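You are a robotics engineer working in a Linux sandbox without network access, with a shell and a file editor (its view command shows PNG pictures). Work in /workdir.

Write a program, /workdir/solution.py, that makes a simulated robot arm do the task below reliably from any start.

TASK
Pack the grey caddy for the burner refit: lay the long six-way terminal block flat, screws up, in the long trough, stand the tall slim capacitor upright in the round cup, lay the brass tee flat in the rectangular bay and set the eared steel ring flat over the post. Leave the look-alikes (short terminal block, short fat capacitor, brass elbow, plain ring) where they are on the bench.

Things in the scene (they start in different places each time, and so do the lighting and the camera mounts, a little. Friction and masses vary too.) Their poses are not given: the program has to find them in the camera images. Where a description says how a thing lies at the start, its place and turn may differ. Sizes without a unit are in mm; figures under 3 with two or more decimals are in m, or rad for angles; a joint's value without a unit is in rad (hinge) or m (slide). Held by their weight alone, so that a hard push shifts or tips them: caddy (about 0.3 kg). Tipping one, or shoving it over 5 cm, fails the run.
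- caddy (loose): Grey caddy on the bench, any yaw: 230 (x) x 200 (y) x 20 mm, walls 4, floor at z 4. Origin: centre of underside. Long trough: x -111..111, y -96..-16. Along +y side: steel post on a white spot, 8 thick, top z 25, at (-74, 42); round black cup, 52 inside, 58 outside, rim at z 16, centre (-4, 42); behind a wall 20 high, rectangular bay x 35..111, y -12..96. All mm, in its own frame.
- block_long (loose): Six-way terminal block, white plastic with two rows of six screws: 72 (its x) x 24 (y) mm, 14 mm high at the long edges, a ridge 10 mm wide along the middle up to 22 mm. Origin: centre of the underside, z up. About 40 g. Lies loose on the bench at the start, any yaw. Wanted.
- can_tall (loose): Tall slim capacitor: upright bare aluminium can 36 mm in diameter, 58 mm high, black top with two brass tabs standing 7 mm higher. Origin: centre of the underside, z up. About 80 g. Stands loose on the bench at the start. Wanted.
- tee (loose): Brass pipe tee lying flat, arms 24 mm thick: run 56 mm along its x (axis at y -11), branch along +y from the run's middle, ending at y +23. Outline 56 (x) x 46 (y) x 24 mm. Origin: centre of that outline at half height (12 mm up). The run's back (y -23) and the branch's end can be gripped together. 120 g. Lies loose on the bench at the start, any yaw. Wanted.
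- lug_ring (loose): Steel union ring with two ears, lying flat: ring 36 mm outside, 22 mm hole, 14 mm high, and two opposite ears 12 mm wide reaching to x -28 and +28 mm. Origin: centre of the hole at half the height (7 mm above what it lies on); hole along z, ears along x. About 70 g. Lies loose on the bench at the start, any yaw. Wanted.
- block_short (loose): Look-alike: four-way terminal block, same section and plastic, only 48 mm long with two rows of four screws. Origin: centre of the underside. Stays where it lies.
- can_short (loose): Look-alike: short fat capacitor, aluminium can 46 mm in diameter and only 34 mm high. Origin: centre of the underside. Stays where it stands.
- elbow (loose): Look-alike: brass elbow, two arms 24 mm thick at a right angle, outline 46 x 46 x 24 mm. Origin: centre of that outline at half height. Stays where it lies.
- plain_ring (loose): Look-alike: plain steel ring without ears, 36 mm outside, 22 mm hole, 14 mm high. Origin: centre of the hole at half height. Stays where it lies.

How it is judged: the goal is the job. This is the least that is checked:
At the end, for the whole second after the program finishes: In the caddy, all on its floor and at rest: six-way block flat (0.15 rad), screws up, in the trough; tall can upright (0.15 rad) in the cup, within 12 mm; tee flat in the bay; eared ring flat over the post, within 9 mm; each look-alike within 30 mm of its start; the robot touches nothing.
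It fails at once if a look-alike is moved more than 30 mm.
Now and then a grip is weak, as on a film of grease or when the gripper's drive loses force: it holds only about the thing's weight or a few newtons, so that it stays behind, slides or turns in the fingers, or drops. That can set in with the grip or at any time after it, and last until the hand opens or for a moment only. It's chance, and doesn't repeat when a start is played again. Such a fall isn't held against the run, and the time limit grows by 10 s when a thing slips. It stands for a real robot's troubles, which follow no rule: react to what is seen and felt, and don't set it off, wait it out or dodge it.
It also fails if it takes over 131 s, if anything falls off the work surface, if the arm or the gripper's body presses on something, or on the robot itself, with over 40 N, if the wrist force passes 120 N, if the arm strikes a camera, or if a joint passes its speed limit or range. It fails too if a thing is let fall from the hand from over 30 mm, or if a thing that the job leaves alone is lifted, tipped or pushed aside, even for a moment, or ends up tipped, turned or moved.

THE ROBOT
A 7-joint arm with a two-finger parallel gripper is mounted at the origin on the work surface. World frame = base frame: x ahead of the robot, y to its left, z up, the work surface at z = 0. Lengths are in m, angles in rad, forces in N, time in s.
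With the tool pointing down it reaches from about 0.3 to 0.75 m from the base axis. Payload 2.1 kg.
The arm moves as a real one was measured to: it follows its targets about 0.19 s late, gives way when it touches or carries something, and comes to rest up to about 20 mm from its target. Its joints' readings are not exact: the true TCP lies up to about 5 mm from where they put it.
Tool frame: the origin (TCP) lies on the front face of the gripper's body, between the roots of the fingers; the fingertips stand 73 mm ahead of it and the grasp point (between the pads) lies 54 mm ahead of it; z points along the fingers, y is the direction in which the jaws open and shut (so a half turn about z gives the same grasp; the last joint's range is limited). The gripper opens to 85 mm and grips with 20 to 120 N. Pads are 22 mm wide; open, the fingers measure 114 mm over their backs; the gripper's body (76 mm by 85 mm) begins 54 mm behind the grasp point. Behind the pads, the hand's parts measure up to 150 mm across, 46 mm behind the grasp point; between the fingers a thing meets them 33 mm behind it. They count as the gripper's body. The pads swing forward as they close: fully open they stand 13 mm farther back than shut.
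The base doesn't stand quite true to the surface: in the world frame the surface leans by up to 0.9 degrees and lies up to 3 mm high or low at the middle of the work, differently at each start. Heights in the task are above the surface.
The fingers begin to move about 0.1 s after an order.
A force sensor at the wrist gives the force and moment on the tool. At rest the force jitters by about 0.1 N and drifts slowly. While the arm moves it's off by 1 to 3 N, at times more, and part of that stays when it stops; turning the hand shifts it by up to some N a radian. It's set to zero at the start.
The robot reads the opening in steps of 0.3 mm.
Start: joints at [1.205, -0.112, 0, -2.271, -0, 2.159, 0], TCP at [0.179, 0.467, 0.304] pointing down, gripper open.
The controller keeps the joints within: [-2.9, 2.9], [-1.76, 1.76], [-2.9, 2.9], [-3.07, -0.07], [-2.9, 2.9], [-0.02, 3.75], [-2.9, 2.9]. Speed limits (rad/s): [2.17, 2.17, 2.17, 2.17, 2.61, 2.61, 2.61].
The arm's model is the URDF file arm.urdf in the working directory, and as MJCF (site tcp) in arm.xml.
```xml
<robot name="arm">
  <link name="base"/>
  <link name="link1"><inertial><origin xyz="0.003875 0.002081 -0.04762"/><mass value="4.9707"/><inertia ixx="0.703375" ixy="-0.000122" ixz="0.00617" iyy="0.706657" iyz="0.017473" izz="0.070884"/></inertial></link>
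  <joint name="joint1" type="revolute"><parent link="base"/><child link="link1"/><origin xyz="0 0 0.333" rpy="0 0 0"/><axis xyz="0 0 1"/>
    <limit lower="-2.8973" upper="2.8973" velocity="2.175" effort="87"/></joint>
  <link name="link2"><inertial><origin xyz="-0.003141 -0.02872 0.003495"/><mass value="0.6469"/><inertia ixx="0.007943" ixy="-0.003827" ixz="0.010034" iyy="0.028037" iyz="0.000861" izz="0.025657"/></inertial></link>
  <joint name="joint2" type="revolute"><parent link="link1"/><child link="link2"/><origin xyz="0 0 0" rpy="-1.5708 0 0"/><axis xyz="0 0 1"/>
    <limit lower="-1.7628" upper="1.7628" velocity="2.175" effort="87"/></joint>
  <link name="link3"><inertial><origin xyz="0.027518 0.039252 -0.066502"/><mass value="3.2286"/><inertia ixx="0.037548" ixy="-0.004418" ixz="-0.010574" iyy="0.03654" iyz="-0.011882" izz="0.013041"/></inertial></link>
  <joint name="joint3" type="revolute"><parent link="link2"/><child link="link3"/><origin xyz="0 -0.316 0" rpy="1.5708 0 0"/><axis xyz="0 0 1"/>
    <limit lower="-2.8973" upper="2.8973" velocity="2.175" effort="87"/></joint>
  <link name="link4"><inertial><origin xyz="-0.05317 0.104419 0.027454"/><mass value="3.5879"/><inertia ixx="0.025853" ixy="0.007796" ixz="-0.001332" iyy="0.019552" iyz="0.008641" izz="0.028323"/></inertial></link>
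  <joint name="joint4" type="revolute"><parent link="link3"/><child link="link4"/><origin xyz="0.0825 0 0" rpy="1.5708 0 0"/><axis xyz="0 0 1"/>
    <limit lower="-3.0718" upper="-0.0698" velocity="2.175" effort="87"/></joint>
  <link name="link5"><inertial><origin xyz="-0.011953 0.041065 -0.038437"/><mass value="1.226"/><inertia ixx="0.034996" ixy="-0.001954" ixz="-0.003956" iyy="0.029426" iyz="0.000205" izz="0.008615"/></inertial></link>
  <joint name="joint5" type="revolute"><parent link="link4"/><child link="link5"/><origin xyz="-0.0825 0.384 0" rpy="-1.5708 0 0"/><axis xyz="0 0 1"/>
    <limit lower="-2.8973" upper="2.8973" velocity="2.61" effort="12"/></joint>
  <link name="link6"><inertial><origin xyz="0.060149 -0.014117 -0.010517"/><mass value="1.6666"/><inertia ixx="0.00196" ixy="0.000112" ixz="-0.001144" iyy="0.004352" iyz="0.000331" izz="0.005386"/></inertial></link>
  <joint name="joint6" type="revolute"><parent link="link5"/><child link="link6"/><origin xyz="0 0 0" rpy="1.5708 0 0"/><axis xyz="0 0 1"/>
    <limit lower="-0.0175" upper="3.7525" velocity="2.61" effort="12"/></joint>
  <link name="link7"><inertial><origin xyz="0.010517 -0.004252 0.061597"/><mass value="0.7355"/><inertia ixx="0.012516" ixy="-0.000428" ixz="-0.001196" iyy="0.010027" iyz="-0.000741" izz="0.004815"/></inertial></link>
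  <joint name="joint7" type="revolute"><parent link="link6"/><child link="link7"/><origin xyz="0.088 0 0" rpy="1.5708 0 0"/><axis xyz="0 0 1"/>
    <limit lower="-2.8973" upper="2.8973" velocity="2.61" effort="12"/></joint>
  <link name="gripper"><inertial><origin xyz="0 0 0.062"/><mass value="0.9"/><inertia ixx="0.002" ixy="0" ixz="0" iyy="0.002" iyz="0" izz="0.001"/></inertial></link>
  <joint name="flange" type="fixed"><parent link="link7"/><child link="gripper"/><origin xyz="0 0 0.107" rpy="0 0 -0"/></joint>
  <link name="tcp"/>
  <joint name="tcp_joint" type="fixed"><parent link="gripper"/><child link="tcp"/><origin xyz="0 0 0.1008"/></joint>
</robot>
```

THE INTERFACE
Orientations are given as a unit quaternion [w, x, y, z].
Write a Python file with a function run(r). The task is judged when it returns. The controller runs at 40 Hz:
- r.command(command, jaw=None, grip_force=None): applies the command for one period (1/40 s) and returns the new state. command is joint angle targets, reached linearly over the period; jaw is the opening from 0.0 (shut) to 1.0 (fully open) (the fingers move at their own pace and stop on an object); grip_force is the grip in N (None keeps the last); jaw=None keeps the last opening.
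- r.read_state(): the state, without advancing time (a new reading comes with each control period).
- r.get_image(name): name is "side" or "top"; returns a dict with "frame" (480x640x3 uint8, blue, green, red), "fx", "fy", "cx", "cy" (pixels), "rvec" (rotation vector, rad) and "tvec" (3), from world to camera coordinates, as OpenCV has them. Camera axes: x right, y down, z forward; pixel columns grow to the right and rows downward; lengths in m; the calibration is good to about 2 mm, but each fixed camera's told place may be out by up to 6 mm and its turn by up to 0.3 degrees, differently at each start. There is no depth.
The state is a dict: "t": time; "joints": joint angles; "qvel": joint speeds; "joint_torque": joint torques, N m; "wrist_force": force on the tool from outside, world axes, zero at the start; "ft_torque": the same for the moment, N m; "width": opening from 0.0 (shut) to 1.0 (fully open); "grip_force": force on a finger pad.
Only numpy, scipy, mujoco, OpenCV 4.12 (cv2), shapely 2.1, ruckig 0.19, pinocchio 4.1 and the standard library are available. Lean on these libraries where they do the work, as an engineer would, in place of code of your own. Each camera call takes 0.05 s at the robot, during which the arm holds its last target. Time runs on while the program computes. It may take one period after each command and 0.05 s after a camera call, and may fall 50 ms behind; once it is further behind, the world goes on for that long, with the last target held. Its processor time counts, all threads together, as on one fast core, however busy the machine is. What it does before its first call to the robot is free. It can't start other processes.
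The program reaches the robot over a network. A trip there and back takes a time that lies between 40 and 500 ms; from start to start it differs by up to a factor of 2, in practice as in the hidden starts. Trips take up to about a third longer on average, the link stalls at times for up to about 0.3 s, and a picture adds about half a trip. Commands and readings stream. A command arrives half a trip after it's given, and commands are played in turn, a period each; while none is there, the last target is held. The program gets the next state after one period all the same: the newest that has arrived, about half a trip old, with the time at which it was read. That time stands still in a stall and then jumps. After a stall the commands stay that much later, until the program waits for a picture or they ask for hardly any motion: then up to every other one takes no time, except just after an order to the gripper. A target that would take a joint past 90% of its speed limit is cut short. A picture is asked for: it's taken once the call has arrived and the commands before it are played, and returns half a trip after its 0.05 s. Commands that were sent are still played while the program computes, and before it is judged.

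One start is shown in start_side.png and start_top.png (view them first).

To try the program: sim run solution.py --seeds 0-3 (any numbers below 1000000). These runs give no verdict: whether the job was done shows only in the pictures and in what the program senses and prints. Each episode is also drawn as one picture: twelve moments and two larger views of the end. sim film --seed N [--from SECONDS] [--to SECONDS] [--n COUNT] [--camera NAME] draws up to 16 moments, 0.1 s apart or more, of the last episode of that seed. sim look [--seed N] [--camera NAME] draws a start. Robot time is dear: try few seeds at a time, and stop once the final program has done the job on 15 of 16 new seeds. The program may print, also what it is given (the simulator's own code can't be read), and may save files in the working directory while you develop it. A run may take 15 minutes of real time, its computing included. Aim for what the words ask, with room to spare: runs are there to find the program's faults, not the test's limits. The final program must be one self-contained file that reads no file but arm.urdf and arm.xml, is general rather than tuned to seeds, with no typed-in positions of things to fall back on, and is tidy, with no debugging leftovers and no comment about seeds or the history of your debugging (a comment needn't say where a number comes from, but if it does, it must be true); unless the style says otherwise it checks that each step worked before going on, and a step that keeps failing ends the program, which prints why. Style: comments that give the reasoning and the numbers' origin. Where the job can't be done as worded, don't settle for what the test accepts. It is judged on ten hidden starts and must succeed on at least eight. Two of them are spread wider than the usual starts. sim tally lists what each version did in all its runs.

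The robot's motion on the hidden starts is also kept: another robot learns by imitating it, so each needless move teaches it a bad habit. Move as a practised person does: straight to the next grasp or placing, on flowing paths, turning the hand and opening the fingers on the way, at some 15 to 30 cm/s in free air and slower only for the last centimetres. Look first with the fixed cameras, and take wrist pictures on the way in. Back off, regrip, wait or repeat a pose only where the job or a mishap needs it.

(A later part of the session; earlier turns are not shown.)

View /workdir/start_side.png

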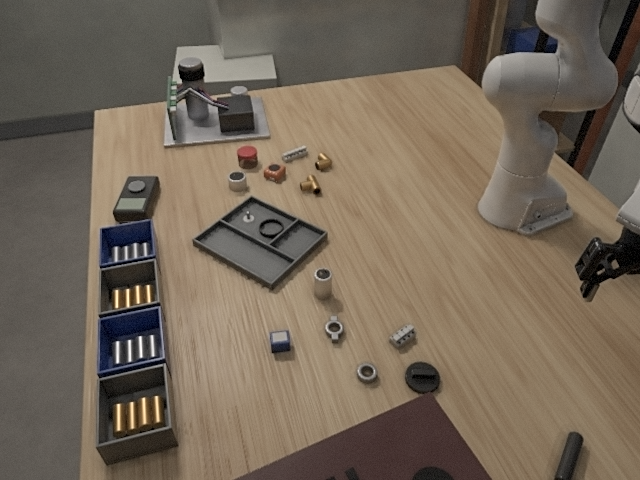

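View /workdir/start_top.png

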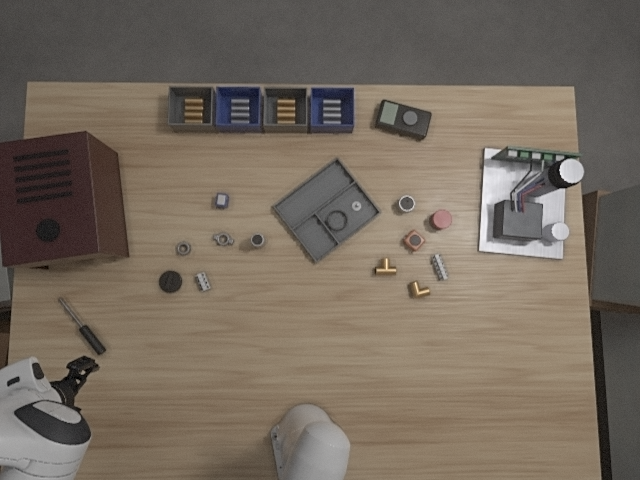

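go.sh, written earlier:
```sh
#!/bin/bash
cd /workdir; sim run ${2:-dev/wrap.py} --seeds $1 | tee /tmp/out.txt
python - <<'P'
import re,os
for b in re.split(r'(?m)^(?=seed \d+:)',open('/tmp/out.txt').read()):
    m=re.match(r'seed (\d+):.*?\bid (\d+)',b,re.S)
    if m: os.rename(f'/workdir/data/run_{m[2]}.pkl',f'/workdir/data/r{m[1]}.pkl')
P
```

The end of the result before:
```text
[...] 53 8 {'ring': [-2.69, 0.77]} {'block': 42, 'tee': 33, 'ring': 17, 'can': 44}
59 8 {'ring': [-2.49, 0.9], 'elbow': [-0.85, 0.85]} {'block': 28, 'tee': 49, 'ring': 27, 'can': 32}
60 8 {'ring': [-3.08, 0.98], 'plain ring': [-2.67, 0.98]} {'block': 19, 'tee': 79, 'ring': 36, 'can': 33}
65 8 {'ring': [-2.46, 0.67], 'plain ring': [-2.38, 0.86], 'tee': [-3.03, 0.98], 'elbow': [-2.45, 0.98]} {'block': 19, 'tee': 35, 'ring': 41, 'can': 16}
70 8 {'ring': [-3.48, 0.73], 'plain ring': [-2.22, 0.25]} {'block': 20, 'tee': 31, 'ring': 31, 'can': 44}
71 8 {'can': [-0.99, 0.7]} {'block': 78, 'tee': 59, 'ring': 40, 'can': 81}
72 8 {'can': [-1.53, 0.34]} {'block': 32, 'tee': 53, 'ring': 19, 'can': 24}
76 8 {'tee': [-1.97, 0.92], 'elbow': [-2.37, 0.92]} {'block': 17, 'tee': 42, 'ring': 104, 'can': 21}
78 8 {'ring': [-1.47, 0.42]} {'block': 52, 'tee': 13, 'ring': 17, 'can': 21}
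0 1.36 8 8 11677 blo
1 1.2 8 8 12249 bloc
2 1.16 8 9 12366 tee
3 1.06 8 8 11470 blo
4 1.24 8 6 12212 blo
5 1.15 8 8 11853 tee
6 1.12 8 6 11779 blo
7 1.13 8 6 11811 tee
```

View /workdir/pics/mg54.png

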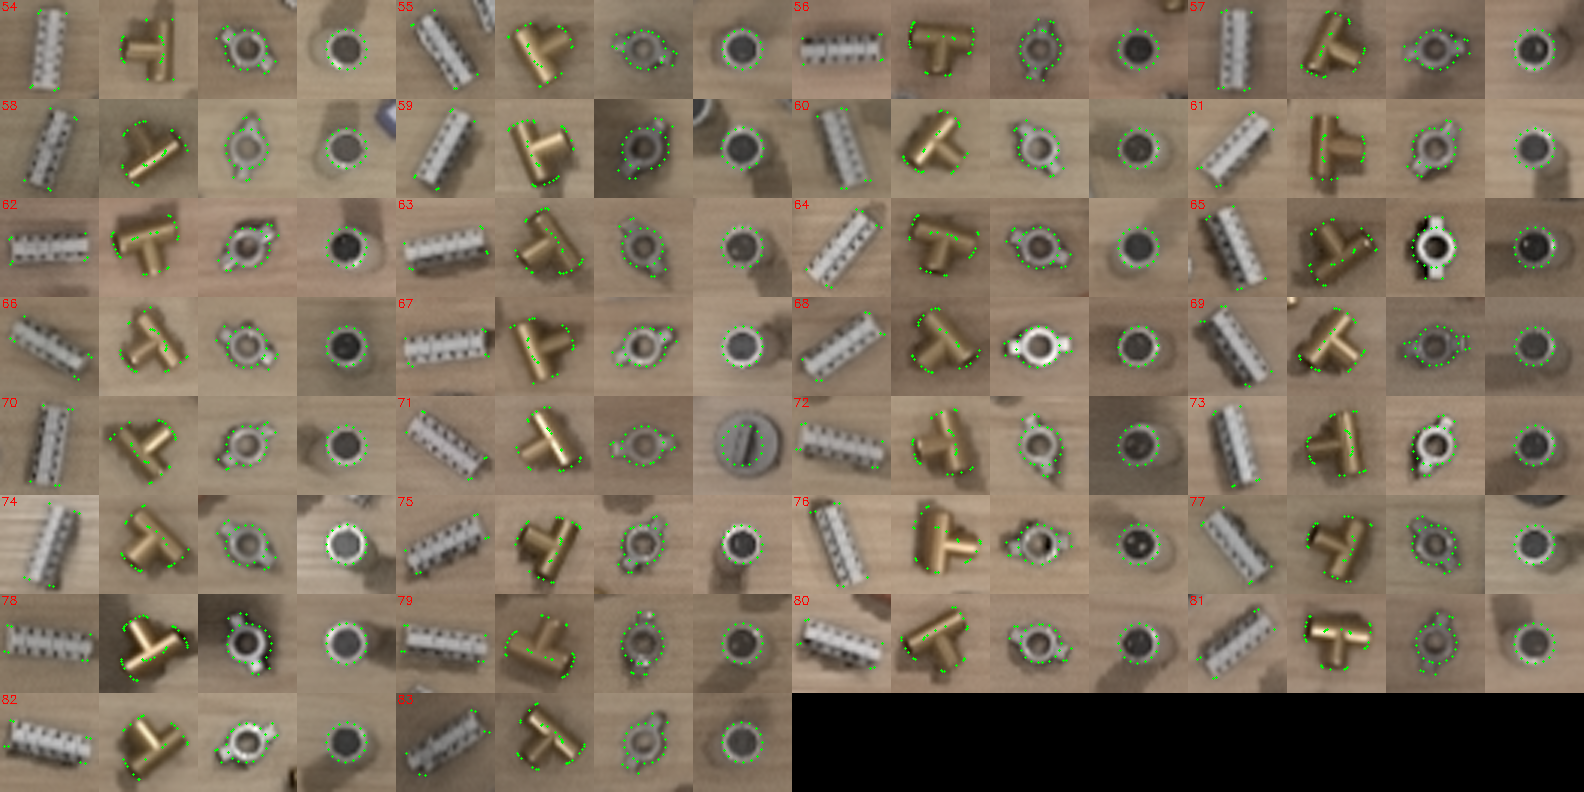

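```bash
cd /workdir; cat -n solution.py | sed -n 1,700p
```

```bash
cd /workdir; cat dev/marg.py dev/one.py dev/go.sh dev/drop.py dev/ed.py; sim tally
```

```text
     1	"""Pack the caddy: terminal block, tee, eared ring and tall capacitor.
     2	
     3	Seeing    Each part is drawn from the task's dimensions and the drawing is fitted to the pictures.
     4	Aiming    Cameras, joint readings and bench are together out by more than the ring's 7 mm of play
     5	          on the post, so a Kalman filter estimates their errors from things that are seen twice:
     6	          the parts in both cameras, the hand in a camera and in its own joint readings.
     7	Moving    Lift, travel and descent overlap into one arc; a model of the soft servo is fed forward.
     8	Checking  Finger opening and wrist force watch every carry, and a last look checks the whole job.
     9	
    10	Lengths are in m, except in the drawings, which are in mm like the task's.
    11	"""
    12	from collections import Counter, deque, namedtuple
    13	
    14	import cv2
    15	import numpy as np
    16	import pinocchio as pin
    17	import ruckig
    18	from scipy.optimize import linear_sum_assignment
    19	from shapely import LineString, MultiPoint, Point
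    20	
    21	cv2.setNumThreads(1)    # all threads' time is charged, so more of them gain nothing
    22	
    23	MM = 1e-3
    24	DT = 1 / 40
    25	FULL_OPENING = 85 * MM
    26	
    27	
    28	class Failure(Exception):
    29	    """The job cannot go on; the message says why."""
    30	
    31	
    32	class Mishap(Exception):
    33	    """This try at a part went wrong; the part has to be found again."""
    34	
    35	
    36	def rot_z(angle):
    37	    c, s = np.cos(angle), np.sin(angle)
    38	    return np.array([[c, -s, 0], [s, c, 0], [0, 0, 1]])
    39	
    40	
    41	def turned(vector, angle):
    42	    return rot_z(angle)[:2, :2] @ vector
    43	
    44	
    45	def ground_plan(points, pose):
    46	    """The convex outline on the bench of points given in a frame at (x, y, yaw)."""
    47	    return MultiPoint(turned(points[:, :2].T, pose[2]).T + pose[:2]).convex_hull
    48	
    49	
    50	# ---------------------------------------------------------------- drawings
    51	
    52	# How each material looks from above: mean and spread of the three features (see `features`),
    53	# brightness taken relative to the bench there. Rounded from fits to pictures of this bench.
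    54	PAINT = {
    55	    'white': ((.2, .02, 0), (.2, .04, .02)),
    56	    'white side': ((-.1, .06, 0), (.35, .06, .02)),
    57	    'screw': ((-.6, .04, 0), (.3, .05, .02)),
    58	    'steel': ((0, .02, 0), (.4, .04, .02)),
    59	    'rim': ((.3, .04, 0), (.25, .04, .02)),
    60	    'mirror': ((-.25, 0, 0), (.3, .1, .02)),
    61	    'hole': ((-.45, 0, 0), (.3, .07, .02)),
    62	    'black': ((-.85, .02, 0), (.25, .04, .02)),
    63	    'brass': ((.05, .45, .04), (.3, .08, .02)),
    64	    'brass side': ((-.55, .48, .04), (.3, .08, .02)),
    65	    'grey': ((-.3, 0, 0), (.3, .05, .02)),
    66	    'grey side': ((-.6, .03, 0), (.3, .05, .02)),
    67	}
    68	SHOWS_GROUND = {'mirror': .75, 'hole': 1.}      # share of the ground's warmth that is added to theirs
    69	
    70	
    71	def box(x0, x1, y0, y1, z0, z1):
    72	    return np.array([(x, y, z) for x in (x0, x1) for y in (y0, y1) for z in (z0, z1)]) * MM
    73	
    74	
    75	def disc(x, y, z, radius, corners=16):
    76	    t = np.linspace(0, 2 * np.pi, corners, endpoint=False)
    77	    return np.column_stack([x + radius * np.cos(t), y + radius * np.sin(t), 0 * t + z]) * MM
    78	
    79	
    80	def rod(a, b, radius, corners=16):
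    81	    across = disc(0, 0, 0, radius, corners)[:, :2] @ np.linalg.svd([np.subtract(b, a)])[2][1:]
    82	    return np.vstack([np.multiply(end, MM) + across for end in (a, b)])
    83	
    84	
    85	class Shape:
    86	    """Convex pieces (paint, corners), drawn in the given order, in a frame on the underside.
    87	
    88	    `mark` is the height of the features that fix the shape's place in a picture, and `turn` the
    89	    angle after which it looks the same again (0 for a round one).
    90	    """
    91	
    92	    def __init__(self, pieces, mark=0, turn=0):
    93	        self.paints = list(dict.fromkeys(paint for paint, _ in pieces))
    94	        self.points = np.vstack([corners for _, corners in pieces])
    95	        ends = np.cumsum([len(corners) for _, corners in pieces])
    96	        self.pieces = [(self.paints.index(paint), slice(end - len(corners), end))
    97	                       for (paint, corners), end in zip(pieces, ends)]
    98	        self.mark = mark * MM
    99	        self.turn = turn
   100	        self.radius = np.hypot(*self.points[:, :2].T).max()
   101	        self.height = self.points[:, 2].max()
   102	
   103	
   104	def block_shape(ways):
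   105	    half = 6 * ways
   106	    screws = [('screw', disc(x, y, 15, 3, 8)) for x in range(6 - half, half, 12) for y in (-8.5, 8.5)]
   107	    return Shape([('white side', box(-half, half, -12, 12, 0, 14)), ('white', box(-half, half, -12, 12, 14, 14)),
   108	                  *screws, ('white side', box(-half, half, -5, 5, 14, 22)),
   109	                  ('white', box(-half, half, -5, 5, 22, 22))], 14, np.pi)
   110	
   111	
   112	def can_shape(radius, height):
   113	    return Shape([('mirror', rod((0, 0, 0), (0, 0, height), radius)), ('rim', disc(0, 0, height, radius)),
   114	                  ('black', disc(0, 0, height, radius - 3.5))], height)
   115	
   116	
   117	def ring_shape(ears):
   118	    sides = [('mirror', rod((0, 0, 0), (0, 0, 14), 18))] + ears * [('mirror', box(-28, 28, -6, 6, 0, 14))]
   119	    tops = [('steel', disc(0, 0, 14, 18))] + ears * [('steel', box(-28, 28, -6, 6, 14, 14))]
   120	    return Shape(sides + tops + [('hole', disc(0, 0, 14, 11))], 12, np.pi * ears)
   121	
   122	
   123	def pipe_shape(*arms):
   124	    """A round pipe shows as a bright crest between dark flanks."""
   125	    layers = (('brass side', 12, 12), ('brass', 14, 6.5))
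   126	    return Shape([(paint, rod((*a, z), (*b, z), radius)) for paint, z, radius in layers for a, b in arms],
   127	                 12, 2 * np.pi)
   128	
   129	
   130	WALLS = [(-115, 115, -100, -96), (-115, 115, 96, 100), (-115, -111, -100, 100), (111, 115, -100, 100),
   131	         (-111, 111, -16, -12), (31, 35, -12, 96)]
   132	
   133	
   134	def caddy_shape():
   135	    rims = np.array([disc(-4, 42, z, radius) for z in (4, 16) for radius in (26, 29)])
   136	    cup = [('black', rims[:, [i - 1, i]].reshape(-1, 3)) for i in range(rims.shape[1])]
   137	    return Shape([('grey', box(-115, 115, -100, 100, 0, 4)), ('white', disc(-74, 42, 4, 14)),
   138	                  ('grey side', rod((-74, 42, 4), (-74, 42, 25), 4, 8)), *cup,
   139	                  *[('grey side', box(*wall, 2, 20)) for wall in WALLS],
   140	                  *[('grey', box(*wall, 20, 20)) for wall in WALLS]], 10, 2 * np.pi)
   141	
   142	
   143	def knuckle(opening):
   144	    """(y, z) in mm, tool frame, of the pivot that carries a pad; it swings on a 57.5 mm link."""
   145	    out = opening / MM / 2 - 5.5
   146	    return np.array([13.2 + out, np.sqrt(57.5 ** 2 - out ** 2) - 29.1])
   147	
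   148	
   149	def setback(opening):
   150	    """How far the fingertips stand behind their place when shut: 13 mm fully open, as the task says."""
   151	    return (knuckle(0)[1] - knuckle(opening)[1]) * MM
   152	
   153	
   154	def hand_shape(opening):
   155	    """The gripper in the tool frame: a Robotiq 2F-85's linkage, thicknesses fitted to side pictures."""
   156	    def link(a, b, half_width, radius):
   157	        return np.vstack([rod((-half_width, *end), (half_width, *end), radius, 8) for end in (a, b)])
   158	
   159	    root, drive, pivot = np.array([13.2, -29.1]), np.array([30.6, -35.1]), knuckle(opening)
   160	    swing = np.arctan2(*knuckle(FULL_OPENING) - root) - np.arctan2(*pivot - root)
   161	    crank, heel = drive + turned((31.5, -4.1), swing), pivot + (18, -6.5)
   162	    pad, tip = opening / MM / 2, pivot[1] + 44.8
   163	    finger = [link(root, pivot, 12.3, 5.6), link(drive, crank, 3.7, 5.2), link(crank, heel, 10.8, 5.6),
   164	              link(heel, pivot, 8.4, 4.1), link(pivot, (pad + 7.6, tip - 14), 6.6, 5.6),
   165	              box(-11, 11, pad, pad + 4.3, tip - 37.5, tip)]
   166	    body = np.vstack([disc(0, 0, -69, 37.5), box(-14.6, 14.6, -34, 34, -35, -35),
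   167	                      box(-14.6, 14.6, -17.4, 17.4, -8, -8)])
   168	    # Touches on the bench showed the dark outline to lie 1.3 mm behind this.
   169	    return Shape([('black', p - (0, 0, 1.3 * MM)) for p in [*finger, *[p * (1, -1, 1) for p in finger], body]])
   170	
   171	
   172	CADDY = caddy_shape()
   173	GREY_SHAPES = {'block': block_shape(6), 'short block': block_shape(4),
   174	               'can': can_shape(18, 58), 'short can': can_shape(23, 34),
   175	               'ring': ring_shape(True), 'plain ring': ring_shape(False)}
   176	BRASS_SHAPES = {'tee': pipe_shape(((-28, -11), (28, -11)), ((0, -11), (0, 23))),
   177	                'elbow': pipe_shape(((-19, -11), (23, -11)), ((-11, -19), (-11, 23)))}
   178	SHAPES = GREY_SHAPES | BRASS_SHAPES
   179	LYING_CAN = Shape([('mirror', rod((-29, 0, 18), (29, 0, 18), 18)), ('steel', rod((-29, 0, 22), (29, 0, 22), 9))],
   180	                  18, np.pi)
   181	UPTURNED_CAN = Shape([('mirror', rod((0, 0, 7), (0, 0, 65), 18)), ('steel', disc(0, 0, 65, 18))], 65)    # on its tabs
   182	
   183	# The dark cap on top of the wrist shows where the hand is when the arm hides it from above.
   184	# It sits on link 6; its size and place in that link's frame were fitted to pictures of the arm.
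   185	CAP_CENTRE = np.array([86.6, 73.5, 2.2]) * MM
   186	CAP = Shape([('black', disc(0, 0, 0, 32.9, 32)[:, [0, 2, 1]] + CAP_CENTRE)])
   187	PAD_ROOT = np.array([0, 0, 20 * MM])    # middle of the part of the gripper matched from the side
   188	CRANKS = np.array([0, 0, -45 * MM])     # where that part begins
   189	TIP = np.array([0, 0, 73 * MM])
   190	
   191	
   192	# ---------------------------------------------------------------- pictures
   193	
   194	LUMA_BLUR, COLOUR_BLUR = .5, 1.9    # px; the cameras smear colour much more than brightness
   195	NOISE = np.array([.2, .06, .025], np.float32)   # what the drawings leave unexplained, per feature
   196	
   197	
   198	class Camera:
   199	    """A pinhole camera; `error` corrects its told place (3) and turn (3)."""
   200	
   201	    def __init__(self, shot, error):
   202	        told = cv2.Rodrigues(np.asarray(shot['rvec'], float))[0]
   203	        self.centre = error[:3] - told.T @ shot['tvec']
   204	        self.rotation = told @ cv2.Rodrigues(error[3:])[0]
   205	        self.focal = np.array([shot['fx'], shot['fy']])
   206	        self.middle = np.array([shot['cx'], shot['cy']])
   207	
   208	    def project(self, points):
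   209	        p = (points - self.centre) @ self.rotation.T
   210	        return p[..., :2] / p[..., 2:] * self.focal + self.middle
   211	
   212	    def on_plane(self, pixels, plane, height=0.):
   213	        """Where pixels' rays pass `height` above the plane z = plane @ (1, x, y)."""
   214	        xy = (pixels - self.middle) / self.focal
   215	        rays = np.concatenate([xy, np.ones_like(xy[..., :1])], -1) @ self.rotation
   216	        normal = np.array([-plane[1], -plane[2], 1])
   217	        return self.centre + rays * ((plane[0] + height - normal @ self.centre) / (rays @ normal))[..., None]
   218	
   219	
   220	def blur(image, sigma):
   221	    return cv2.GaussianBlur(image, (0, 0), sigma).reshape(image.shape)
   222	
   223	
   224	def grown(mask, size):
   225	    return cv2.dilate(mask.astype(np.uint8), cv2.getStructuringElement(cv2.MORPH_ELLIPSE, (size, size))) > 0
   226	
   227	
   228	def features(frame):
   229	    """Log brightness, warmth and yellowness. The last two are ratios, so shadows hardly move them."""
   230	    frame = frame.astype(np.float32)
   231	    luma = cv2.cvtColor(frame, cv2.COLOR_BGR2GRAY) + 10
   232	    soft = blur(luma, COLOUR_BLUR)
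   233	    b, g, r = cv2.split(frame)
   234	    return cv2.merge([np.log(luma), (r - b) / soft, (g - (r + b) / 2) / soft])
   235	
   236	
   237	def spread_over(image, known):
   238	    """Smooth the known pixels and carry them on over the others."""
   239	    known = known.astype(np.float32)
   240	    stack = cv2.merge([*cv2.split(image * known[..., None]), known])
   241	    stack = blur(stack, 1.2) + .02 * blur(stack, 5) + 1e-6 * np.float32(cv2.mean(stack))
   242	    return stack[..., :3] / stack[..., 3:]
   243	
   244	
   245	def quarter(image):
   246	    return cv2.resize(image, None, fx=1 / 4, fy=1 / 4, interpolation=cv2.INTER_AREA)
   247	
   248	
   249	def bare_bench(feat):
   250	    """The picture as it would be with nothing on the wood, which fills most of its middle."""
   251	    small = quarter(feat)
   252	    bench = np.median(small[35:85, 40:120].reshape(-1, 3), 0)
   253	    for tolerance in (.1, .06):
   254	        change = np.abs(small - bench)
   255	        bench = spread_over(small, ~grown((change[..., 1] > tolerance) | (change[..., 2] > .025), 3))
   256	    return cv2.resize(bench, feat.shape[1::-1])
   257	
   258	
   259	def coverage(shape, pixels, corner, size, fine=4):
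   260	    """The share of each pixel of a window that each paint covers: (feature, pixel, paint)."""
   261	    count = len(shape.paints)
   262	    canvas = np.zeros((size[1] * fine, size[0] * fine, count), np.uint8)
   263	    corners = np.rint(((pixels - corner + .5) * fine - .5) * 16).astype(np.int32)
   264	    ink = (np.eye(count) * 255).tolist()
   265	    for paint, part in shape.pieces:
   266	        cv2.fillConvexPoly(canvas, cv2.convexHull(corners[part]), ink[paint], cv2.LINE_8, 4)
   267	    cover = cv2.resize(canvas, tuple(size), interpolation=cv2.INTER_AREA) * np.float32(1 / 255)
   268	    sharp, soft = (blur(cover, sigma).reshape(-1, count) for sigma in (LUMA_BLUR, COLOUR_BLUR))
   269	    return np.stack([sharp, soft, soft])
   270	
   271	
   272	def paint_prior(shape, cover, ground):
   273	    """Expected colours on a ground, their spreads, and how firmly a fit is held to them; units of NOISE."""
   274	    mean, spread = (np.array([PAINT[p][i] for p in shape.paints], np.float32).T / NOISE[:, None] for i in (0, 1))
   275	    share = np.array([(1, SHOWS_GROUND.get(paint, 0), 0) for paint in shape.paints], np.float32).T
   276	    return mean + ground[..., None] * share, spread, .3 * (cover[0].sum(0) + 5) / spread ** 2
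   277	
   278	
   279	def find_dark_outline(frame, camera, shape, link, point, below=None, reach=12):
   280	    """Slide the outline of a dark part of the arm, carried by `link`, over a picture by up to `reach` px.
   281	
   282	    Returns the pixel of `point` (in the link's frame) and the match's score, or None. If `below`
   283	    is given, only the outline lower in the picture than that point is used.
   284	    """
   285	    pixels = camera.project(shape.points @ link.rotation.T + link.translation)
< truncated lines 286-461 >
...rm(blob.mean(1) - other) > 14 for other in middles)]
   462	            spots = [nearby + np.rint(middle).astype(int)[:, None] for middle in middles]
   463	            if not spots:
   464	                continue
   465	            rough = list(self.search(shapes.values(), spots))
   466	            top_gain = np.max([[gain for gain, _ in row] for row in rough], 0)
   467	            fits = [[self.fit(shape, pose, 3) if gain > top / 2 else Fit(pose, np.inf)
   468	                     for (gain, pose), top in zip(row, top_gain)] for shape, row in zip(shapes.values(), rough)]
   469	            costs = np.array([[fit.cost + .7 * second_opinion(shape, fit) if fit.cost < -.5 else min(fit.cost, 0)
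   470	                               for fit in row] for shape, row in zip(shapes.values(), fits)])
   471	            for i, j in zip(*linear_sum_assignment(costs)):
   472	                if costs[i, j] < 0:
   473	                    name = list(shapes)[i]
   474	                    found[name] = self.fit(shapes[name], fits[i][j].pose).pose
   475	        return found
   476	
   477	    def find_clutter(self, free):
   478	        """Whatever else is not wood: its pixels, plans of the small things, points under the large ones."""
   479	        change = np.abs(blur((self.feat - self.back)[..., 1:], 1))
   480	        mask = ((change[..., 0] > .12) | (change[..., 1] > .05)) & free
   481	        plans = []
   482	        for contour in cv2.findContours(mask.astype(np.uint8), cv2.RETR_EXTERNAL, cv2.CHAIN_APPROX_SIMPLE)[0]:
   483	            if 60 < cv2.contourArea(contour) < 1500:    # the outline may be at any height up to 40 mm
   484	                plans.append(MultiPoint(np.vstack([self.camera.on_plane(contour[:, 0], self.plane, height)[:, :2]
   485	                                                   for height in (0, 40 * MM)])).convex_hull)
   486	        dark = self.feat[..., 0] < np.median(self.back[::8, ::8, 0]) - .55      # brown may pass for wood
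   487	        large = cv2.morphologyEx((mask | dark & free).astype(np.uint8), cv2.MORPH_OPEN, np.ones((27, 27)))
   488	        v, u = np.nonzero(large[::3, ::3])
   489	        return mask, plans, self.camera.on_plane(3 * np.column_stack([u, v]), self.plane)[:, :2]
   490	
   491	    def expect_caddy(self, pose, empty, empty_pose):
   492	        """Paste the empty caddy from an earlier view into the background, in the present light."""
   493	        corners = box(-115, 115, -100, 100, 10, 10)[[0, 2, 4]]
   494	        shift = cv2.getAffineTransform(*(np.float32(self.project(corners, p)) for p in (empty_pose, pose)))
   495	        caddy = cv2.warpAffine(empty.feat, shift, self.seen.shape[::-1], borderMode=cv2.BORDER_REPLICATE)
   496	        inside = grown(self.silhouette(CADDY, pose), 11)
   497	        # The arm's shadow comes and goes. A median over 36 px follows it and ignores the parts.
   498	        change = self.feat - caddy
   499	        usual = np.median(change[inside], 0)
   500	        shade = quarter(np.where(inside & (self.seen > 0), change[..., 0] - usual[0], np.float32(0)))
   501	        shade = cv2.medianBlur(np.clip(128 + 100 * shade, 0, 255).astype(np.uint8), 9)
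   502	        shade = cv2.resize((shade.astype(np.float32) - 128) / 100, self.seen.shape[::-1])[inside]
   503	        self.back[inside] = caddy[inside] + usual + np.outer(shade, (1, 0, 0))
   504	        self.light[inside] = empty.light[inside] + usual[0] + shade
   505	
   506	    def find_stray(self, shapes, height_at):
   507	        """The few best (fit, shape) for one part that may be anywhere in reach."""
   508	        change = blur((((self.feat - self.back) / NOISE) ** 2).sum(2) * self.seen, 3)
   509	        v, u = 2 * np.array(np.nonzero(change[16:-16:2, 16:-16:2] > 1.5)) + 16
   510	        near = in_reach(self.camera.on_plane(np.column_stack([u, v]), self.plane)) & (self.seen[v, u] > 0)
   511	        v, u = v[near], u[near]
   512	        tile = v // 14 * 100 + u // 14
   513	        spots = sorted((np.array([v[tile == t], u[tile == t]]) for t in np.unique(tile)),
   514	                       key=lambda spot: -change[spot[0], spot[1]].sum())[:40]
   515	        fits = [(self.fit(shape, (*pose[:3], height_at(pose))), shape)
   516	                for shape, rough in zip(shapes, self.search(shapes, spots) if spots else [])
   517	                for _, pose in sorted(rough, reverse=True)[:6]]
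   518	        return sorted(fits, key=lambda found: found[0].cost)[:5]
   519	
   520	
   521	# ---------------------------------------------------------------- the arm
   522	
   523	MODEL = pin.buildModelFromUrdf('arm.urdf')
   524	TCP = MODEL.getFrameId('tcp')
   525	TIP_FRAME = MODEL.addFrame(pin.Frame('tip', MODEL.frames[TCP].parentJoint, TCP,
   526	                                     MODEL.frames[TCP].placement * pin.SE3(np.eye(3), TIP), pin.OP_FRAME))
   527	DATA = MODEL.createData()
   528	
   529	
   530	def tool_frame(q):
   531	    pin.forwardKinematics(MODEL, DATA, q)
   532	    return pin.updateFramePlacement(MODEL, DATA, TCP)
   533	
   534	
   535	def wrist_frame(q):
   536	    pin.forwardKinematics(MODEL, DATA, q)
   537	    return DATA.oMi[6].copy()
   538	
   539	
   540	def tip_jacobian(q):
   541	    return pin.computeFrameJacobian(MODEL, DATA, q, TIP_FRAME, pin.LOCAL_WORLD_ALIGNED)
   542	
   543	
   544	def hand_rotation(yaw, tilt):
   545	    """Fingers down with the tool's x towards `yaw`, then tilted about the line in which the jaws shut."""
   546	    return rot_z(yaw) @ pin.exp3(np.array([0, tilt, 0.])) @ np.diag([1., -1, -1])
   547	
   548	
   549	def joint_step(q, position, rotation, centring=0.):
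   550	    """Newton step of the joints towards a fingertip pose, sparing joint 3 and drawing it to zero."""
   551	    tool, jacobian = tool_frame(q), tip_jacobian(q)
   552	    error = np.concatenate([position - tool.act(TIP), pin.log3(rotation @ tool.rotation.T)])
   553	    drift = np.array([0, 0, -centring * q[2], 0, 0, 0, 0])
   554	    eased = jacobian * (1, 1, .1, 1, 1, 1, 1)
   555	    return drift + eased.T @ np.linalg.solve(eased @ jacobian.T + 1e-6 * np.eye(6), error - jacobian @ drift)
   556	
   557	
   558	def joints_for(pose, q):
   559	    """Joints near `q` for a hand pose (x, y, z of the shut fingertips, yaw, tilt)."""
   560	    rotation = hand_rotation(*pose[3:])
   561	    for i in range(30):
   562	        step = joint_step(q, pose[:3], rotation, .02 * (i == 0))
   563	        q = q + step * min(1, .4 / (np.abs(step).max() + 1e-9))
   564	        if np.abs(step).max() < 1e-4:
   565	            break
   566	    return q
   567	
   568	
   569	def arm_mask(q, camera):
   570	    """Pixels that the arm may hide: generous capsules along its links."""
   571	    tool = tool_frame(q)
   572	    forearm = [DATA.oMi[5].act(np.array(p)) for p in ((0, 0, -.22), (0, .08, -.12), (0, .08, 0))]    # it bulges sideways
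   573	    chain = np.array([np.zeros(3), *(DATA.oMi[i].translation for i in (1, 3, 4)), *forearm, DATA.oMi[5].translation,
   574	                      DATA.oMi[6].act(CAP_CENTRE), tool.act(np.array([0, 0, -.1])), tool.translation, tool.act(TIP)])
   575	    radii = np.array([.13, .13, .11, .11, .07, .06, .06, .08, .055, .09, .08, .05])
   576	    depth = np.maximum((chain - camera.centre) @ camera.rotation[2], .1)
   577	    pixels = camera.project(chain)[:, None] + (radii * camera.focal[0] / depth)[:, None, None] * disc(0, 0, 0, 1 / MM)[:, :2]
   578	    mask = np.zeros((480, 640), np.uint8)
   579	    for pair in zip(pixels, pixels[1:]):
   580	        cv2.fillConvexPoly(mask, cv2.convexHull(np.vstack(pair).astype(np.int32)), 1)
   581	    return mask > 0
   582	
   583	
   584	def profile(distance, speed, acceleration, end_speed=0.):
   585	    """Distances covered, period by period, on a jerk-limited move from rest."""
   586	    if distance < 1e-6:
   587	        return np.zeros(1)
   588	    request = ruckig.InputParameter(1)
   589	    request.target_position, request.target_velocity = [distance], [end_speed]
   590	    request.max_velocity, request.max_acceleration, request.max_jerk = [speed], [acceleration], [6 * acceleration]
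   591	    path = ruckig.Trajectory(1)
   592	    ruckig.Ruckig(1).calculate(request, path)
   593	    times = np.arange(path.duration, 0, -DT)[::-1]
   594	    return np.array([path.at_time(t)[0][0] for t in times])
   595	
   596	
   597	class Arm:
   598	    """Makes the arm follow hand poses, all in the frame of its own joint readings."""
   599	
   600	    # The servo acts like springs and dampers at the joints and at the TCP, against dry friction.
   601	    # These figures were fitted to its torque readings.
   602	    JOINT_SPRING = np.array([35, 35, 55, 30, 35, 25, 14.])
   603	    JOINT_DAMPER = np.array([4.5, 6.5, 5, 6, 3, 2.3, 1.3])
   604	    TOOL_SPRING = np.repeat([350, 10.], 3)
   605	    TOOL_DAMPER = np.repeat([33, 1.2], 3)
   606	    FRICTION = np.array([.55, 1.05, .55, .88, .6, .8, .43])
   607	    SAG = 2     # N; the servo holds up a little less than the arm weighs
   608	    ROTOR = np.array([.161, .236, .154, .104, .0567, .0485, .033])  # armatures in arm.xml
   609	    DELAY = 6       # periods from a command to its effect in the readings, measured
   610	    SPEED, CLIMB, ACCELERATION = .27, .17, .7
   611	    TURN_RATES = np.array([1.5, .5])    # yaw, tilt; the wrist's joints move up to 4 times as fast as the tilt
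   612	    CREEP = 25 * MM     # per second: touching at this speed was measured to give under 25 N
   613	    GRIP = 40       # N; over thirty times the heaviest part's weight
   614	
   615	    def __init__(self, robot):
   616	        self.robot = robot
   617	        self.state = robot.read_state()
   618	        self.q = np.array(self.state['joints'])
   619	        self.pose = np.array([0, 0, 0, self.q[0] - self.q[6], 0])     # tells `actual` which turn is meant
   620	        self.pose, self.pace = self.actual(), np.zeros(5)
   621	        self.rate, self.trim, self.sliding = np.zeros(7), np.zeros(7), np.zeros(7)
   622	        self.past = deque([self.q] * 30, 30)
   623	        self.forces = deque([0.] * 10, 10)
   624	        self.jaw = FULL_OPENING
   625	        self.holding = None     # width of the part in the hand
   626	        self.load = 0.          # and its weight
   627	        self.slipped = False    # whether the grip has weakened or shifted since it was taken
   628	        self.steering = True    # off while touching, where the servo's give is wanted
   629	
   630	    @property
   631	    def opening(self):
   632	        return self.state['width'] * FULL_OPENING
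   633	
   634	    def actual(self):
   635	        tool = tool_frame(np.array(self.state['joints']))
   636	        jaws = tool.rotation[:, 1]
   637	        yaw = np.arctan2(jaws[0], -jaws[1])
   638	        yaw += 2 * np.pi * round((self.pose[3] - yaw) / (2 * np.pi))
   639	        ahead = rot_z(-yaw) @ tool.rotation[:, 2]
   640	        return np.array([*tool.act(TIP), yaw, np.arctan2(-ahead[0], -ahead[2])])
   641	
   642	    def step(self, pose):
   643	        """One control period towards `pose`."""
   644	        q = joints_for(pose, self.q)
   645	        rate = (q - self.q) / DT
   646	        speeding = np.clip((rate - self.rate) / DT, -5, 5)
   647	        self.pose, self.pace, self.q, self.rate = np.array(pose), pose - self.pose, q, rate
   648	        self.past.appendleft(q)
   649	
   650	        jacobian = pin.computeFrameJacobian(MODEL, DATA, q, TCP, pin.LOCAL_WORLD_ALIGNED)
   651	        spring = np.diag(self.JOINT_SPRING) + jacobian.T * self.TOOL_SPRING @ jacobian
   652	        damper = np.diag(self.JOINT_DAMPER) + jacobian.T * self.TOOL_DAMPER @ jacobian
   653	        # Friction is pushed against until a joint turns back, so that it does not stop short.
   654	        self.sliding += (np.sign(rate) - self.sliding) * (1 - np.exp(-np.abs(rate) * DT / 5e-4))
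   655	        torque = (pin.rnea(MODEL, DATA, q, rate, speeding) - pin.computeGeneralizedGravity(MODEL, DATA, q)
   656	                  + self.ROTOR * speeding + damper @ rate + self.FRICTION * self.sliding
   657	                  + jacobian[2] * (self.SAG + self.load))
   658	
   659	        # A stall in the link adds to the delay, so a reading is compared with the nearest point
   660	        # of the recent path, not with the one that was due.
   661	        error = np.zeros(7)
   662	        if self.steering:
   663	            read = np.array(self.state['joints'])
   664	            path = np.array(self.past)[self.DELAY - 1:]
   665	            due = tool_frame(path[np.argmin(np.linalg.norm(path - read, axis=1) + 1e-3 * np.arange(len(path)))])
   666	            error = np.clip(joint_step(read, due.act(TIP), due.rotation), -.03, .03)
   667	            self.trim = np.clip(self.trim + 2 * DT * error / (1 + np.linalg.norm(jacobian[:3] @ rate) / .06), -.05, .05)
   668	        target = q + np.linalg.solve(spring, torque) + self.trim + .4 * error
   669	        self.state = self.robot.command(target, jaw=self.jaw / FULL_OPENING, grip_force=self.GRIP)
   670	        self.forces.append(self.state['wrist_force'][2])
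   671	
   672	    def hold(self, until, seconds):
   673	        """Keep the pose until a condition holds; says whether it did in time."""
   674	        for _ in range(round(seconds / DT)):
   675	            self.step(self.pose)
   676	            if until():
   677	                return True
   678	        return False
   679	
   680	    def settle(self, tolerance=1.5 * MM):
   681	        self.hold(lambda: np.linalg.norm((self.actual() - self.pose)[:3]) < tolerance
   682	                  and np.abs(self.state['qvel']).max() < .04, .6)
   683	
   684	    def picture(self, name):
   685	        shot = self.robot.get_image(name)
   686	        self.state = self.robot.read_state()
   687	        return shot
   688	
   689	    def arc(self, goal, clear, end_speed=0.):
   690	        """Poses from here to `goal` that keep the fingertips above `clear` while going sideways."""
   691	        start, change = self.pose, goal - self.pose
   692	        top = max(clear + 20 * MM, start[2], goal[2])
   693	        length = max(np.hypot(*change[:2]), np.abs(change[3:] / self.TURN_RATES).max() * self.SPEED, MM)
   694	        across = profile(length, self.SPEED, self.ACCELERATION)
   695	        up = profile(top - start[2], self.CLIMB, self.ACCELERATION)
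   696	        down = profile(top - goal[2], self.CLIMB, self.ACCELERATION * .7, end_speed)
   697	        # The three overlap as far as they can with under 4 mm of travel below the clear height.
   698	        across_from = max(0, np.searchsorted(up, clear - start[2]) - np.searchsorted(across, 4 * MM))
   699	        arrived = across_from + np.searchsorted(across, length - 4 * MM)
   700	        down_from = max(arrived - np.searchsorted(down, top - max(clear, goal[2] + 4 * MM)), len(up) - 5, 0)
```

```text
import sys;sys.path[:0]=['dev','.']
import types,numpy as np,cv2,pickle
from fake import Fake
src=open('solution.py').read().replace("            for i, j in zip(*linear_sum_assignment(costs)):","""            base=costs[linear_sum_assignment(costs)].sum()
            for i, j in zip(*linear_sum_assignment(costs)):
                c2=costs.copy();c2[i,j]=0;M[list(shapes)[i]]=(costs[i,j],c2[linear_sum_assignment(c2)].sum()-base)""")
S=types.ModuleType('S');exec(src,S.__dict__);ims=[]
for seed in range(int(sys.argv[1]),int(sys.argv[2])):
    S.M={};f=Fake(seed)
    try:j=S.Job(f)
    except S.Failure as e: print(seed,'FAIL',e);continue
    rooms={n:round(j.plan(n)[1]*1e3) for n in S.HOME};w=min(S.M[n][1] for n in S.HOME)
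    S.N=0
    if w<1 or len(j.parts)<8: print(seed,len(j.parts),{n:np.round(np.float64(v),2).tolist() for n,v in S.M.items() if v[1]<1},rooms)
    c=j.calibration.camera('top');row=[]
    for n in S.HOME:
        p=j.parts[n];im=cv2.resize(cv2.getRectSubPix(f.d['top0']['frame'],(33,33),tuple(p.pixel)),None,fx=3,fy=3,interpolation=2);v=j.first_views['top'];pose=np.r_[v.camera.on_plane(p.pixel,v.plane,p.height)[:2],p.yaw,0]
        for _,part in p.shape.pieces[:2] if n!='can' else p.shape.pieces[1:2]:
            for q in cv2.convexHull(((v.project(p.shape.points[part],pose)-p.pixel+16)*3+1).round().astype(np.int32))[:,0]:cv2.circle(im,tuple(q),1,(0,255,0),-1)
        row.append(im)
    im=np.hstack(row);cv2.putText(im,str(seed),(1,10),0,.4,(0,0,255));ims.append(im)
ims+=[ims[0]*0]*(-len(ims)%4);cv2.imwrite(f'pics/mg{sys.argv[1]}.png',np.vstack([np.hstack(ims[i:i+4]) for i in range(0,len(ims),4)]))
import sys;sys.path[:0]=['dev','.']
import types,numpy as np
from fake import Fake
np.set_printoptions(precision=2,suppress=True,linewidth=190)
src=open('solution.py').read().replace("            for i, j in zip(*linear_sum_assignment(costs)):","            print(np.array([s.mean(1)[::-1] for s in spots]).T);print(costs)\n            for i, j in zip(*linear_sum_assignment(costs)):")
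S=types.ModuleType('S');exec(src,S.__dict__)
for s in sys.argv[1:]:S.Job(Fake(s))
#!/bin/bash
cd /workdir; sim run ${2:-dev/wrap.py} --seeds $1 | tee /tmp/out.txt
python - <<'P'
import re,os
for b in re.split(r'(?m)^(?=seed \d+:)',open('/tmp/out.txt').read()):
    m=re.match(r'seed (\d+):.*?\bid (\d+)',b,re.S)
    if m: os.rename(f'/workdir/data/run_{m[2]}.pkl',f'/workdir/data/r{m[1]}.pkl')
P
exec(open('/workdir/dev/wrap.py').read())
PLAN=eval(open('/workdir/dev/plan.txt').read())
class Tap(Tap):
    n=0;done=()
    def command(s,c,jaw=None,grip_force=None):
        a=s.job.arm
        if a.holding and a.pose[2]>.04 and a.pose[4]==0:
            name={v:k for k,v in S['WEIGHT'].items()}[a.load]
            if name in PLAN and name not in s.done and np.linalg.norm(a.pose[:2]-s.job.home(name))<PLAN[name]:
                s.done+=(name,);s.n=10;s.w=a.holding/.085+.04;print('   DROP',name,round(a.state['t'],1))
        if s.n: s.n-=1;jaw=s.w
        return super().command(c,jaw,grip_force)
s=open('/workdir/solution.py').read()
def rep(a,b):
    global s
    assert s.count(a)==1,(s.count(a),a)
    s=s.replace(a,b)
def cut(a,b,new):
    global s
    i=s.index(a);j=s.index(b,i) if b else len(s)
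    s=s[:i]+new+s[j:]
def save(): open('/workdir/solution.py','w').write(s)
version 1, dev/cap.py: 24 runs, on seeds 0-23; peak wrist force 0 N, highest fall 0 mm, largest shift of a thing to be left alone 0 mm
version 2, dev/exp1.py: 1 runs, on seeds 0; peak wrist force 24 N, highest fall 0 mm, largest shift of a thing to be left alone 0 mm
version 3, dev/wrap.py: 9 runs, on seeds 0-5,7,12,15; peak wrist force 12 N, highest fall 6 mm, largest shift of a thing to be left alone 0 mm
version 4, dev/drop.py: 6 runs, on seeds 8-10; peak wrist force 27 N, highest fall 57 mm, largest shift of a thing to be left alone 0 mm
version 5, dev/touch.py: 6 runs, on seeds 9,11,13-14,16-17; peak wrist force 19 N, highest fall 0 mm, largest shift of a thing to be left alone 0 mm
version 6, dev/cap2.py: 60 runs, on seeds 24-83; peak wrist force 0 N, highest fall 0 mm, largest shift of a thing to be left alone 0 mm
The program as it stands hasn't run.
```

```bash
cd /workdir; cat -n solution.py | sed -n 285,476p
```

```bash
cd /workdir; cat -n solution.py | sed -n 700,1020p
```

```bash
cd /workdir; cat -n solution.py | sed -n 1020,1400p
```

```bash
cd /workdir; export OPENBLAS_NUM_THREADS=1; python dev/one.py 71; python - <<'P'
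import pickle,cv2,numpy as np
d=pickle.load(open('data/s71.pkl','rb'));print(d.keys())
a=d['top0']['frame'];b=d['side0']['frame']
cv2.imwrite('pics/p.png',np.vstack([np.hstack([a,b]),cv2.resize(a[230:350,380:620],(1280,640),interpolation=2)]))
P
```

View /workdir/pics/p.png

```text
   285	    pixels = camera.project(shape.points @ link.rotation.T + link.translation)
   286	    corner = pixels.min(0).astype(int) - 6
   287	    size = pixels.max(0).astype(int) + 7 - corner
   288	    if (corner < 0).any() or (corner + size > frame.shape[1::-1]).any():
   289	        return None
   290	    inside = coverage(shape, pixels, corner, size)[0].reshape(size[::-1])
   291	    edge = blur(inside, 1) - inside
   292	    if below is not None:
   293	        first_row = max(0, int(camera.project(link.act(below))[1] - corner[1]))
   294	        edge[:first_row] = inside[:first_row] = 0
   295	    edge -= np.abs(edge) * edge.sum() / np.abs(edge).sum()
   296	    patch = cv2.getRectSubPix(cv2.cvtColor(frame, cv2.COLOR_BGR2GRAY), tuple(size + 2 * reach),
   297	                              tuple(corner + (size - 1) / 2), patchType=cv2.CV_32F)
   298	    # Only the first step up from the part's own brightness counts, whatever lies behind it.
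   299	    own = np.median(patch[reach:-reach, reach:-reach][inside > .9])
   300	    score = cv2.matchTemplate(np.clip((patch - own - 5) / 45, 0, 1), edge, cv2.TM_CCORR)
   301	    _, best, _, (u, v) = cv2.minMaxLoc(score / (edge ** 2).sum())
   302	    if best < 1 or not (0 < u < 2 * reach and 0 < v < 2 * reach):
   303	        return None
   304	    between = [(a - c) / (2 * (a - 2 * b + c)) for a, b, c in (score[v, u - 1:u + 2], score[v - 1:v + 2, u])]
   305	    return camera.project(link.act(point)) + (u - reach, v - reach) + between, best
   306	
   307	
   308	def in_reach(points):
   309	    """The bench ahead of the robot, a little beyond the 0.3 to 0.75 m that the task gives."""
   310	    x, y = points[..., 0], points[..., 1]
   311	    return (x > .15) & (np.abs(np.hypot(x, y) - .54) < .28) & (np.abs(y) < .62)
   312	
   313	
   314	Fit = namedtuple('Fit', 'pose cost')    # pose: x, y, yaw, height over the bench. cost: see View.fit
   315	
   316	
   317	class View:
   318	    """One picture, the background expected in it, and the pixels that the arm leaves free."""
   319	
   320	    def __init__(self, frame, camera, plane, hidden):
   321	        self.camera, self.plane = camera, plane
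   322	        self.feat = features(frame)
   323	        self.back = bare_bench(self.feat)
   324	        self.light = self.back[..., 0].copy()
   325	        self.seen = (~hidden).astype(np.float32)
   326	
   327	    def project(self, points, pose):
   328	        world = points @ rot_z(pose[2]).T + (pose[0], pose[1], pose[3])
   329	        world[..., 2] += self.plane[0] + world[..., :2] @ self.plane[1:]
   330	        return self.camera.project(world)
   331	
   332	    def silhouette(self, shape, pose):
   333	        mask = np.zeros(self.seen.shape, np.uint8)
   334	        cv2.fillConvexPoly(mask, cv2.convexHull(np.rint(self.project(shape.points, pose)).astype(np.int32)), 1)
   335	        return mask > 0
   336	
   337	    def fit(self, shape, pose, steps=6, margin=7):
   338	        """Refine a pose by Gauss-Newton, solving for the paints' colours at each step.
   339	
   340	        The cost is the log of the share of the difference from the background that is left
   341	        unexplained, plus a charge for unlikely colours: -1 to -3 when right, around 0 for nothing.
   342	        """
   343	        pose = np.array(pose, float)
   344	        pixels = self.project(shape.points, pose)
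   345	        low = np.maximum(pixels.min(0).astype(int) - margin, 0)
   346	        high = np.minimum(pixels.max(0).astype(int) + margin + 1, self.seen.shape[::-1])
   347	        if (high - low).min() < 2 * margin:
   348	            return Fit(pose, np.inf)
   349	        window, (columns, rows) = np.s_[low[1]:high[1], low[0]:high[0]], high - low
   350	        feat, back = (np.ascontiguousarray((a[window] / NOISE).reshape(-1, 3).T) for a in (self.feat, self.back))
   351	        seen = self.seen[window].ravel()
   352	        per_pixel = np.linalg.inv([(self.project(shape.points, pose + d) - pixels).mean(0) / MM
   353	                                   for d in np.eye(2, 4) * MM])
   354	        twist = 1.5 * MM / shape.radius     # moves the outline by about half a pixel
   355	
   356	        def draw(at):
   357	            return coverage(shape, self.project(shape.points, at), low, high - low)
   358	
   359	        cover = draw(pose)
   360	        ground = np.median(back, 1)
   361	        ground[0] = np.median(self.light[window]) / NOISE[0]
   362	        mean, spread, stiff = paint_prior(shape, cover, ground)
   363	        weight, settled = np.tile(seen, (3, 1)), False
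   364	        for step in range(steps + 1):
   365	            rest = feat - (1 - cover.sum(2)) * back
   366	            weighted = (cover * weight[..., None]).transpose(0, 2, 1)
   367	            colour = np.linalg.solve(weighted @ cover + stiff[..., None] * np.eye(len(shape.paints), dtype=np.float32),
   368	                                     weighted @ rest[..., None] + (stiff * mean)[..., None])
   369	            miss = rest - (cover @ colour)[..., 0]
   370	            # Highlights count less, and darkness beside the part, its shadow, hardly at all.
   371	            weight = seen / (1 + (miss / 2.5) ** 2)
   372	            weight[0] *= 1 - .9 * np.clip(1 - 3 * cover[0].sum(1), 0, 1) * (miss[0] < 0)
   373	            if settled or step == steps:
   374	                break
   375	            down, right = np.gradient(cover.reshape(3, rows, columns, -1), axis=(1, 2))
   376	            rates = [-right, -down] + ([draw(pose + (0, 0, twist, 0)) - cover] if shape.turn else [])
   377	            contrast = colour.transpose(0, 2, 1) - back[..., None]
   378	            slope = np.stack([np.einsum('fpk,fpk->fp', r.reshape(cover.shape), contrast).ravel() for r in rates])
   379	            pull = slope * weight.ravel()
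   380	            move = np.clip(np.linalg.solve(pull @ slope.T + 1e-3 * np.eye(len(slope)), pull @ miss.ravel()), -2, 2)
   381	            pose[:3] += (*move[:2] @ per_pixel, twist * move[2:].sum())
   382	            settled = np.abs(move).max() < .06
   383	            cover = draw(pose)
   384	        near = weight * grown(cover[0].sum(1).reshape(rows, columns) > .5, 9).ravel()
   385	        unexplained = ((miss ** 2 * near).sum() + 1) / (((feat - back) ** 2 * near).sum() + 1)
   386	        odd_colours = (((colour[..., 0] - mean) / spread) ** 2).sum(0).mean()
   387	        return Fit(pose, np.log(unexplained) + odd_colours / 4)
   388	
   389	    def search(self, shapes, spots, half=16):
   390	        """For each shape, the best (gain, rough pose) at each spot, an array of (rows, columns) to try.
   391	
   392	        The gain is the squared difference from the background that the drawing accounts for. All
   393	        spots share drawings made for straight below the camera; `fit` adds the perspective.
   394	        """
   395	        change = (self.feat - self.back) * (self.seen[..., None] / NOISE)
   396	        v, u = np.hstack(spots)
   397	        groups = np.split(np.arange(len(u)), np.cumsum([spot.shape[1] for spot in spots])[:-1])
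   398	        n = 2 * half + 1
   399	        windows = np.lib.stride_tricks.sliding_window_view(np.moveaxis(change, 2, 0), (n, n), (1, 2))
   400	        patches = np.ascontiguousarray(windows[:, v - half, u - half]).reshape(3, len(u), -1)
   401	        back = self.back[v, u] / NOISE
   402	        ground = np.column_stack([self.light[v, u] / NOISE[0], back[:, 1:]])
   403	        below = self.camera.centre[:2]
   404	        for shape in shapes:
   405	            corner = self.project(np.array([0, 0, shape.mark]), (*below, 0, 0)) - half
   406	            yaws = np.arange(0, shape.turn or .1, np.pi / 10)
   407	            cover = np.array([coverage(shape, self.project(shape.points, (*below, yaw, 0)), corner, (n, n), 2)
   408	                              for yaw in yaws])
   409	            mean, _, stiff = paint_prior(shape, cover[0], ground)
   410	            prior = (mean - back[..., None]).transpose(1, 0, 2)
   411	            overlap = patches @ cover.transpose(1, 2, 0, 3).reshape(3, n * n, -1)
   412	            pull = overlap.reshape(3, len(u), len(yaws), -1).transpose(2, 0, 1, 3) + stiff[:, None] * prior
   413	            give = np.linalg.inv(cover.transpose(0, 1, 3, 2) @ cover + stiff[..., None] * np.eye(len(shape.paints)))
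   414	            gains = ((pull @ give) * pull - stiff[:, None] * prior ** 2).sum((1, 3))
   415	            best = [group[gains[:, group].max(0).argmax()] for group in groups]
   416	            places = self.camera.on_plane(np.column_stack([u[best], v[best]]), self.plane, shape.mark)
   417	            yield [(gains[:, i].max(), (x, y, yaws[gains[:, i].argmax()], 0)) for i, (x, y, _) in zip(best, places)]
   418	
   419	    def blobs(self, mask, least, most):
   420	        """(rows, columns) of the mask's patches that have a fitting area (px) and lie about in reach."""
   421	        count, label, stats, centres = cv2.connectedComponentsWithStats(mask.astype(np.uint8))
   422	        found = []
   423	        for i in range(1, count):
   424	            left, top, width, height, area = stats[i]
   425	            if least < area < most and in_reach(self.camera.on_plane(centres[i], self.plane)):
   426	                found.append(np.array(np.nonzero(label[top:top + height, left:left + width] == i)) + [[top], [left]])
   427	        return found
   428	
   429	    def find_caddy(self):
   430	        """The caddy is the grey patch of its size: 230 x 200 mm is some 6000 px from above."""
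   431	        grey = (self.feat[..., 1] < .5 * self.back[..., 1]).astype(np.uint8)
   432	        tries = []
   433	        for blob in self.blobs(cv2.morphologyEx(grey, cv2.MORPH_OPEN, np.ones((15, 15))), 4000, 9000):
   434	            outline = cv2.boxPoints(cv2.minAreaRect(blob[::-1].T.astype(np.int32)))
   435	            corners = self.camera.on_plane(outline, self.plane, CADDY.mark)[:, :2]
   436	            x, y = max(corners[1] - corners[0], corners[2] - corners[1], key=np.linalg.norm)
   437	            tries += [self.fit(CADDY, (*corners.mean(0), np.arctan2(y, x) + flip, 0), 0) for flip in (0, np.pi)]
   438	        if not tries:
   439	            raise Failure('the caddy is not to be seen')
   440	        return self.fit(CADDY, min(tries, key=lambda fit: fit.cost).pose)
   441	
   442	    def find_parts(self, free, side):
   443	        """Label the patches on the `free` bench all at once, so that each look-alike claims its own.
   444	
   445	        The `side` view has a say, as it tells heights apart and has its glare in other places.
   446	        """
   447	        def second_opinion(shape, fit):
   448	            other = side.fit(shape, fit.pose, 2)
   449	            return np.clip(other.cost, -2, 0) if np.linalg.norm((other.pose - fit.pose)[:2]) < 7 * MM else 0
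   450	
   451	        warmth, yellow = cv2.split(blur(self.feat[..., 1:], 1))
   452	        wood = self.back[..., 1]
   453	        grey = [warmth < share * wood for share in (.72, .86)]
   454	        brass = [(warmth > wood + more) & (yellow > self.back[..., 2] - .01) for more in (.07, .045)]
   455	        nearby = np.mgrid[-4:5, -4:5].reshape(2, -1)[:, ::2]
   456	        found = {}
   457	        for shapes, masks in ((GREY_SHAPES, grey), (BRASS_SHAPES, brass)):
   458	            middles = []
   459	            for mask in masks:      # the laxer test only adds what the strict one missed in pale light
   460	                middles += [blob.mean(1) for blob in self.blobs(mask & free, 50, 900)
   461	                            if all(np.linalg.norm(blob.mean(1) - other) > 14 for other in middles)]
   462	            spots = [nearby + np.rint(middle).astype(int)[:, None] for middle in middles]
   463	            if not spots:
   464	                continue
   465	            rough = list(self.search(shapes.values(), spots))
   466	            top_gain = np.max([[gain for gain, _ in row] for row in rough], 0)
   467	            fits = [[self.fit(shape, pose, 3) if gain > top / 2 else Fit(pose, np.inf)
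   468	                     for (gain, pose), top in zip(row, top_gain)] for shape, row in zip(shapes.values(), rough)]
   469	            costs = np.array([[fit.cost + .7 * second_opinion(shape, fit) if fit.cost < -.5 else min(fit.cost, 0)
   470	                               for fit in row] for shape, row in zip(shapes.values(), fits)])
   471	            for i, j in zip(*linear_sum_assignment(costs)):
   472	                if costs[i, j] < 0:
   473	                    name = list(shapes)[i]
   474	                    found[name] = self.fit(shapes[name], fits[i][j].pose).pose
   475	        return found
   476
```

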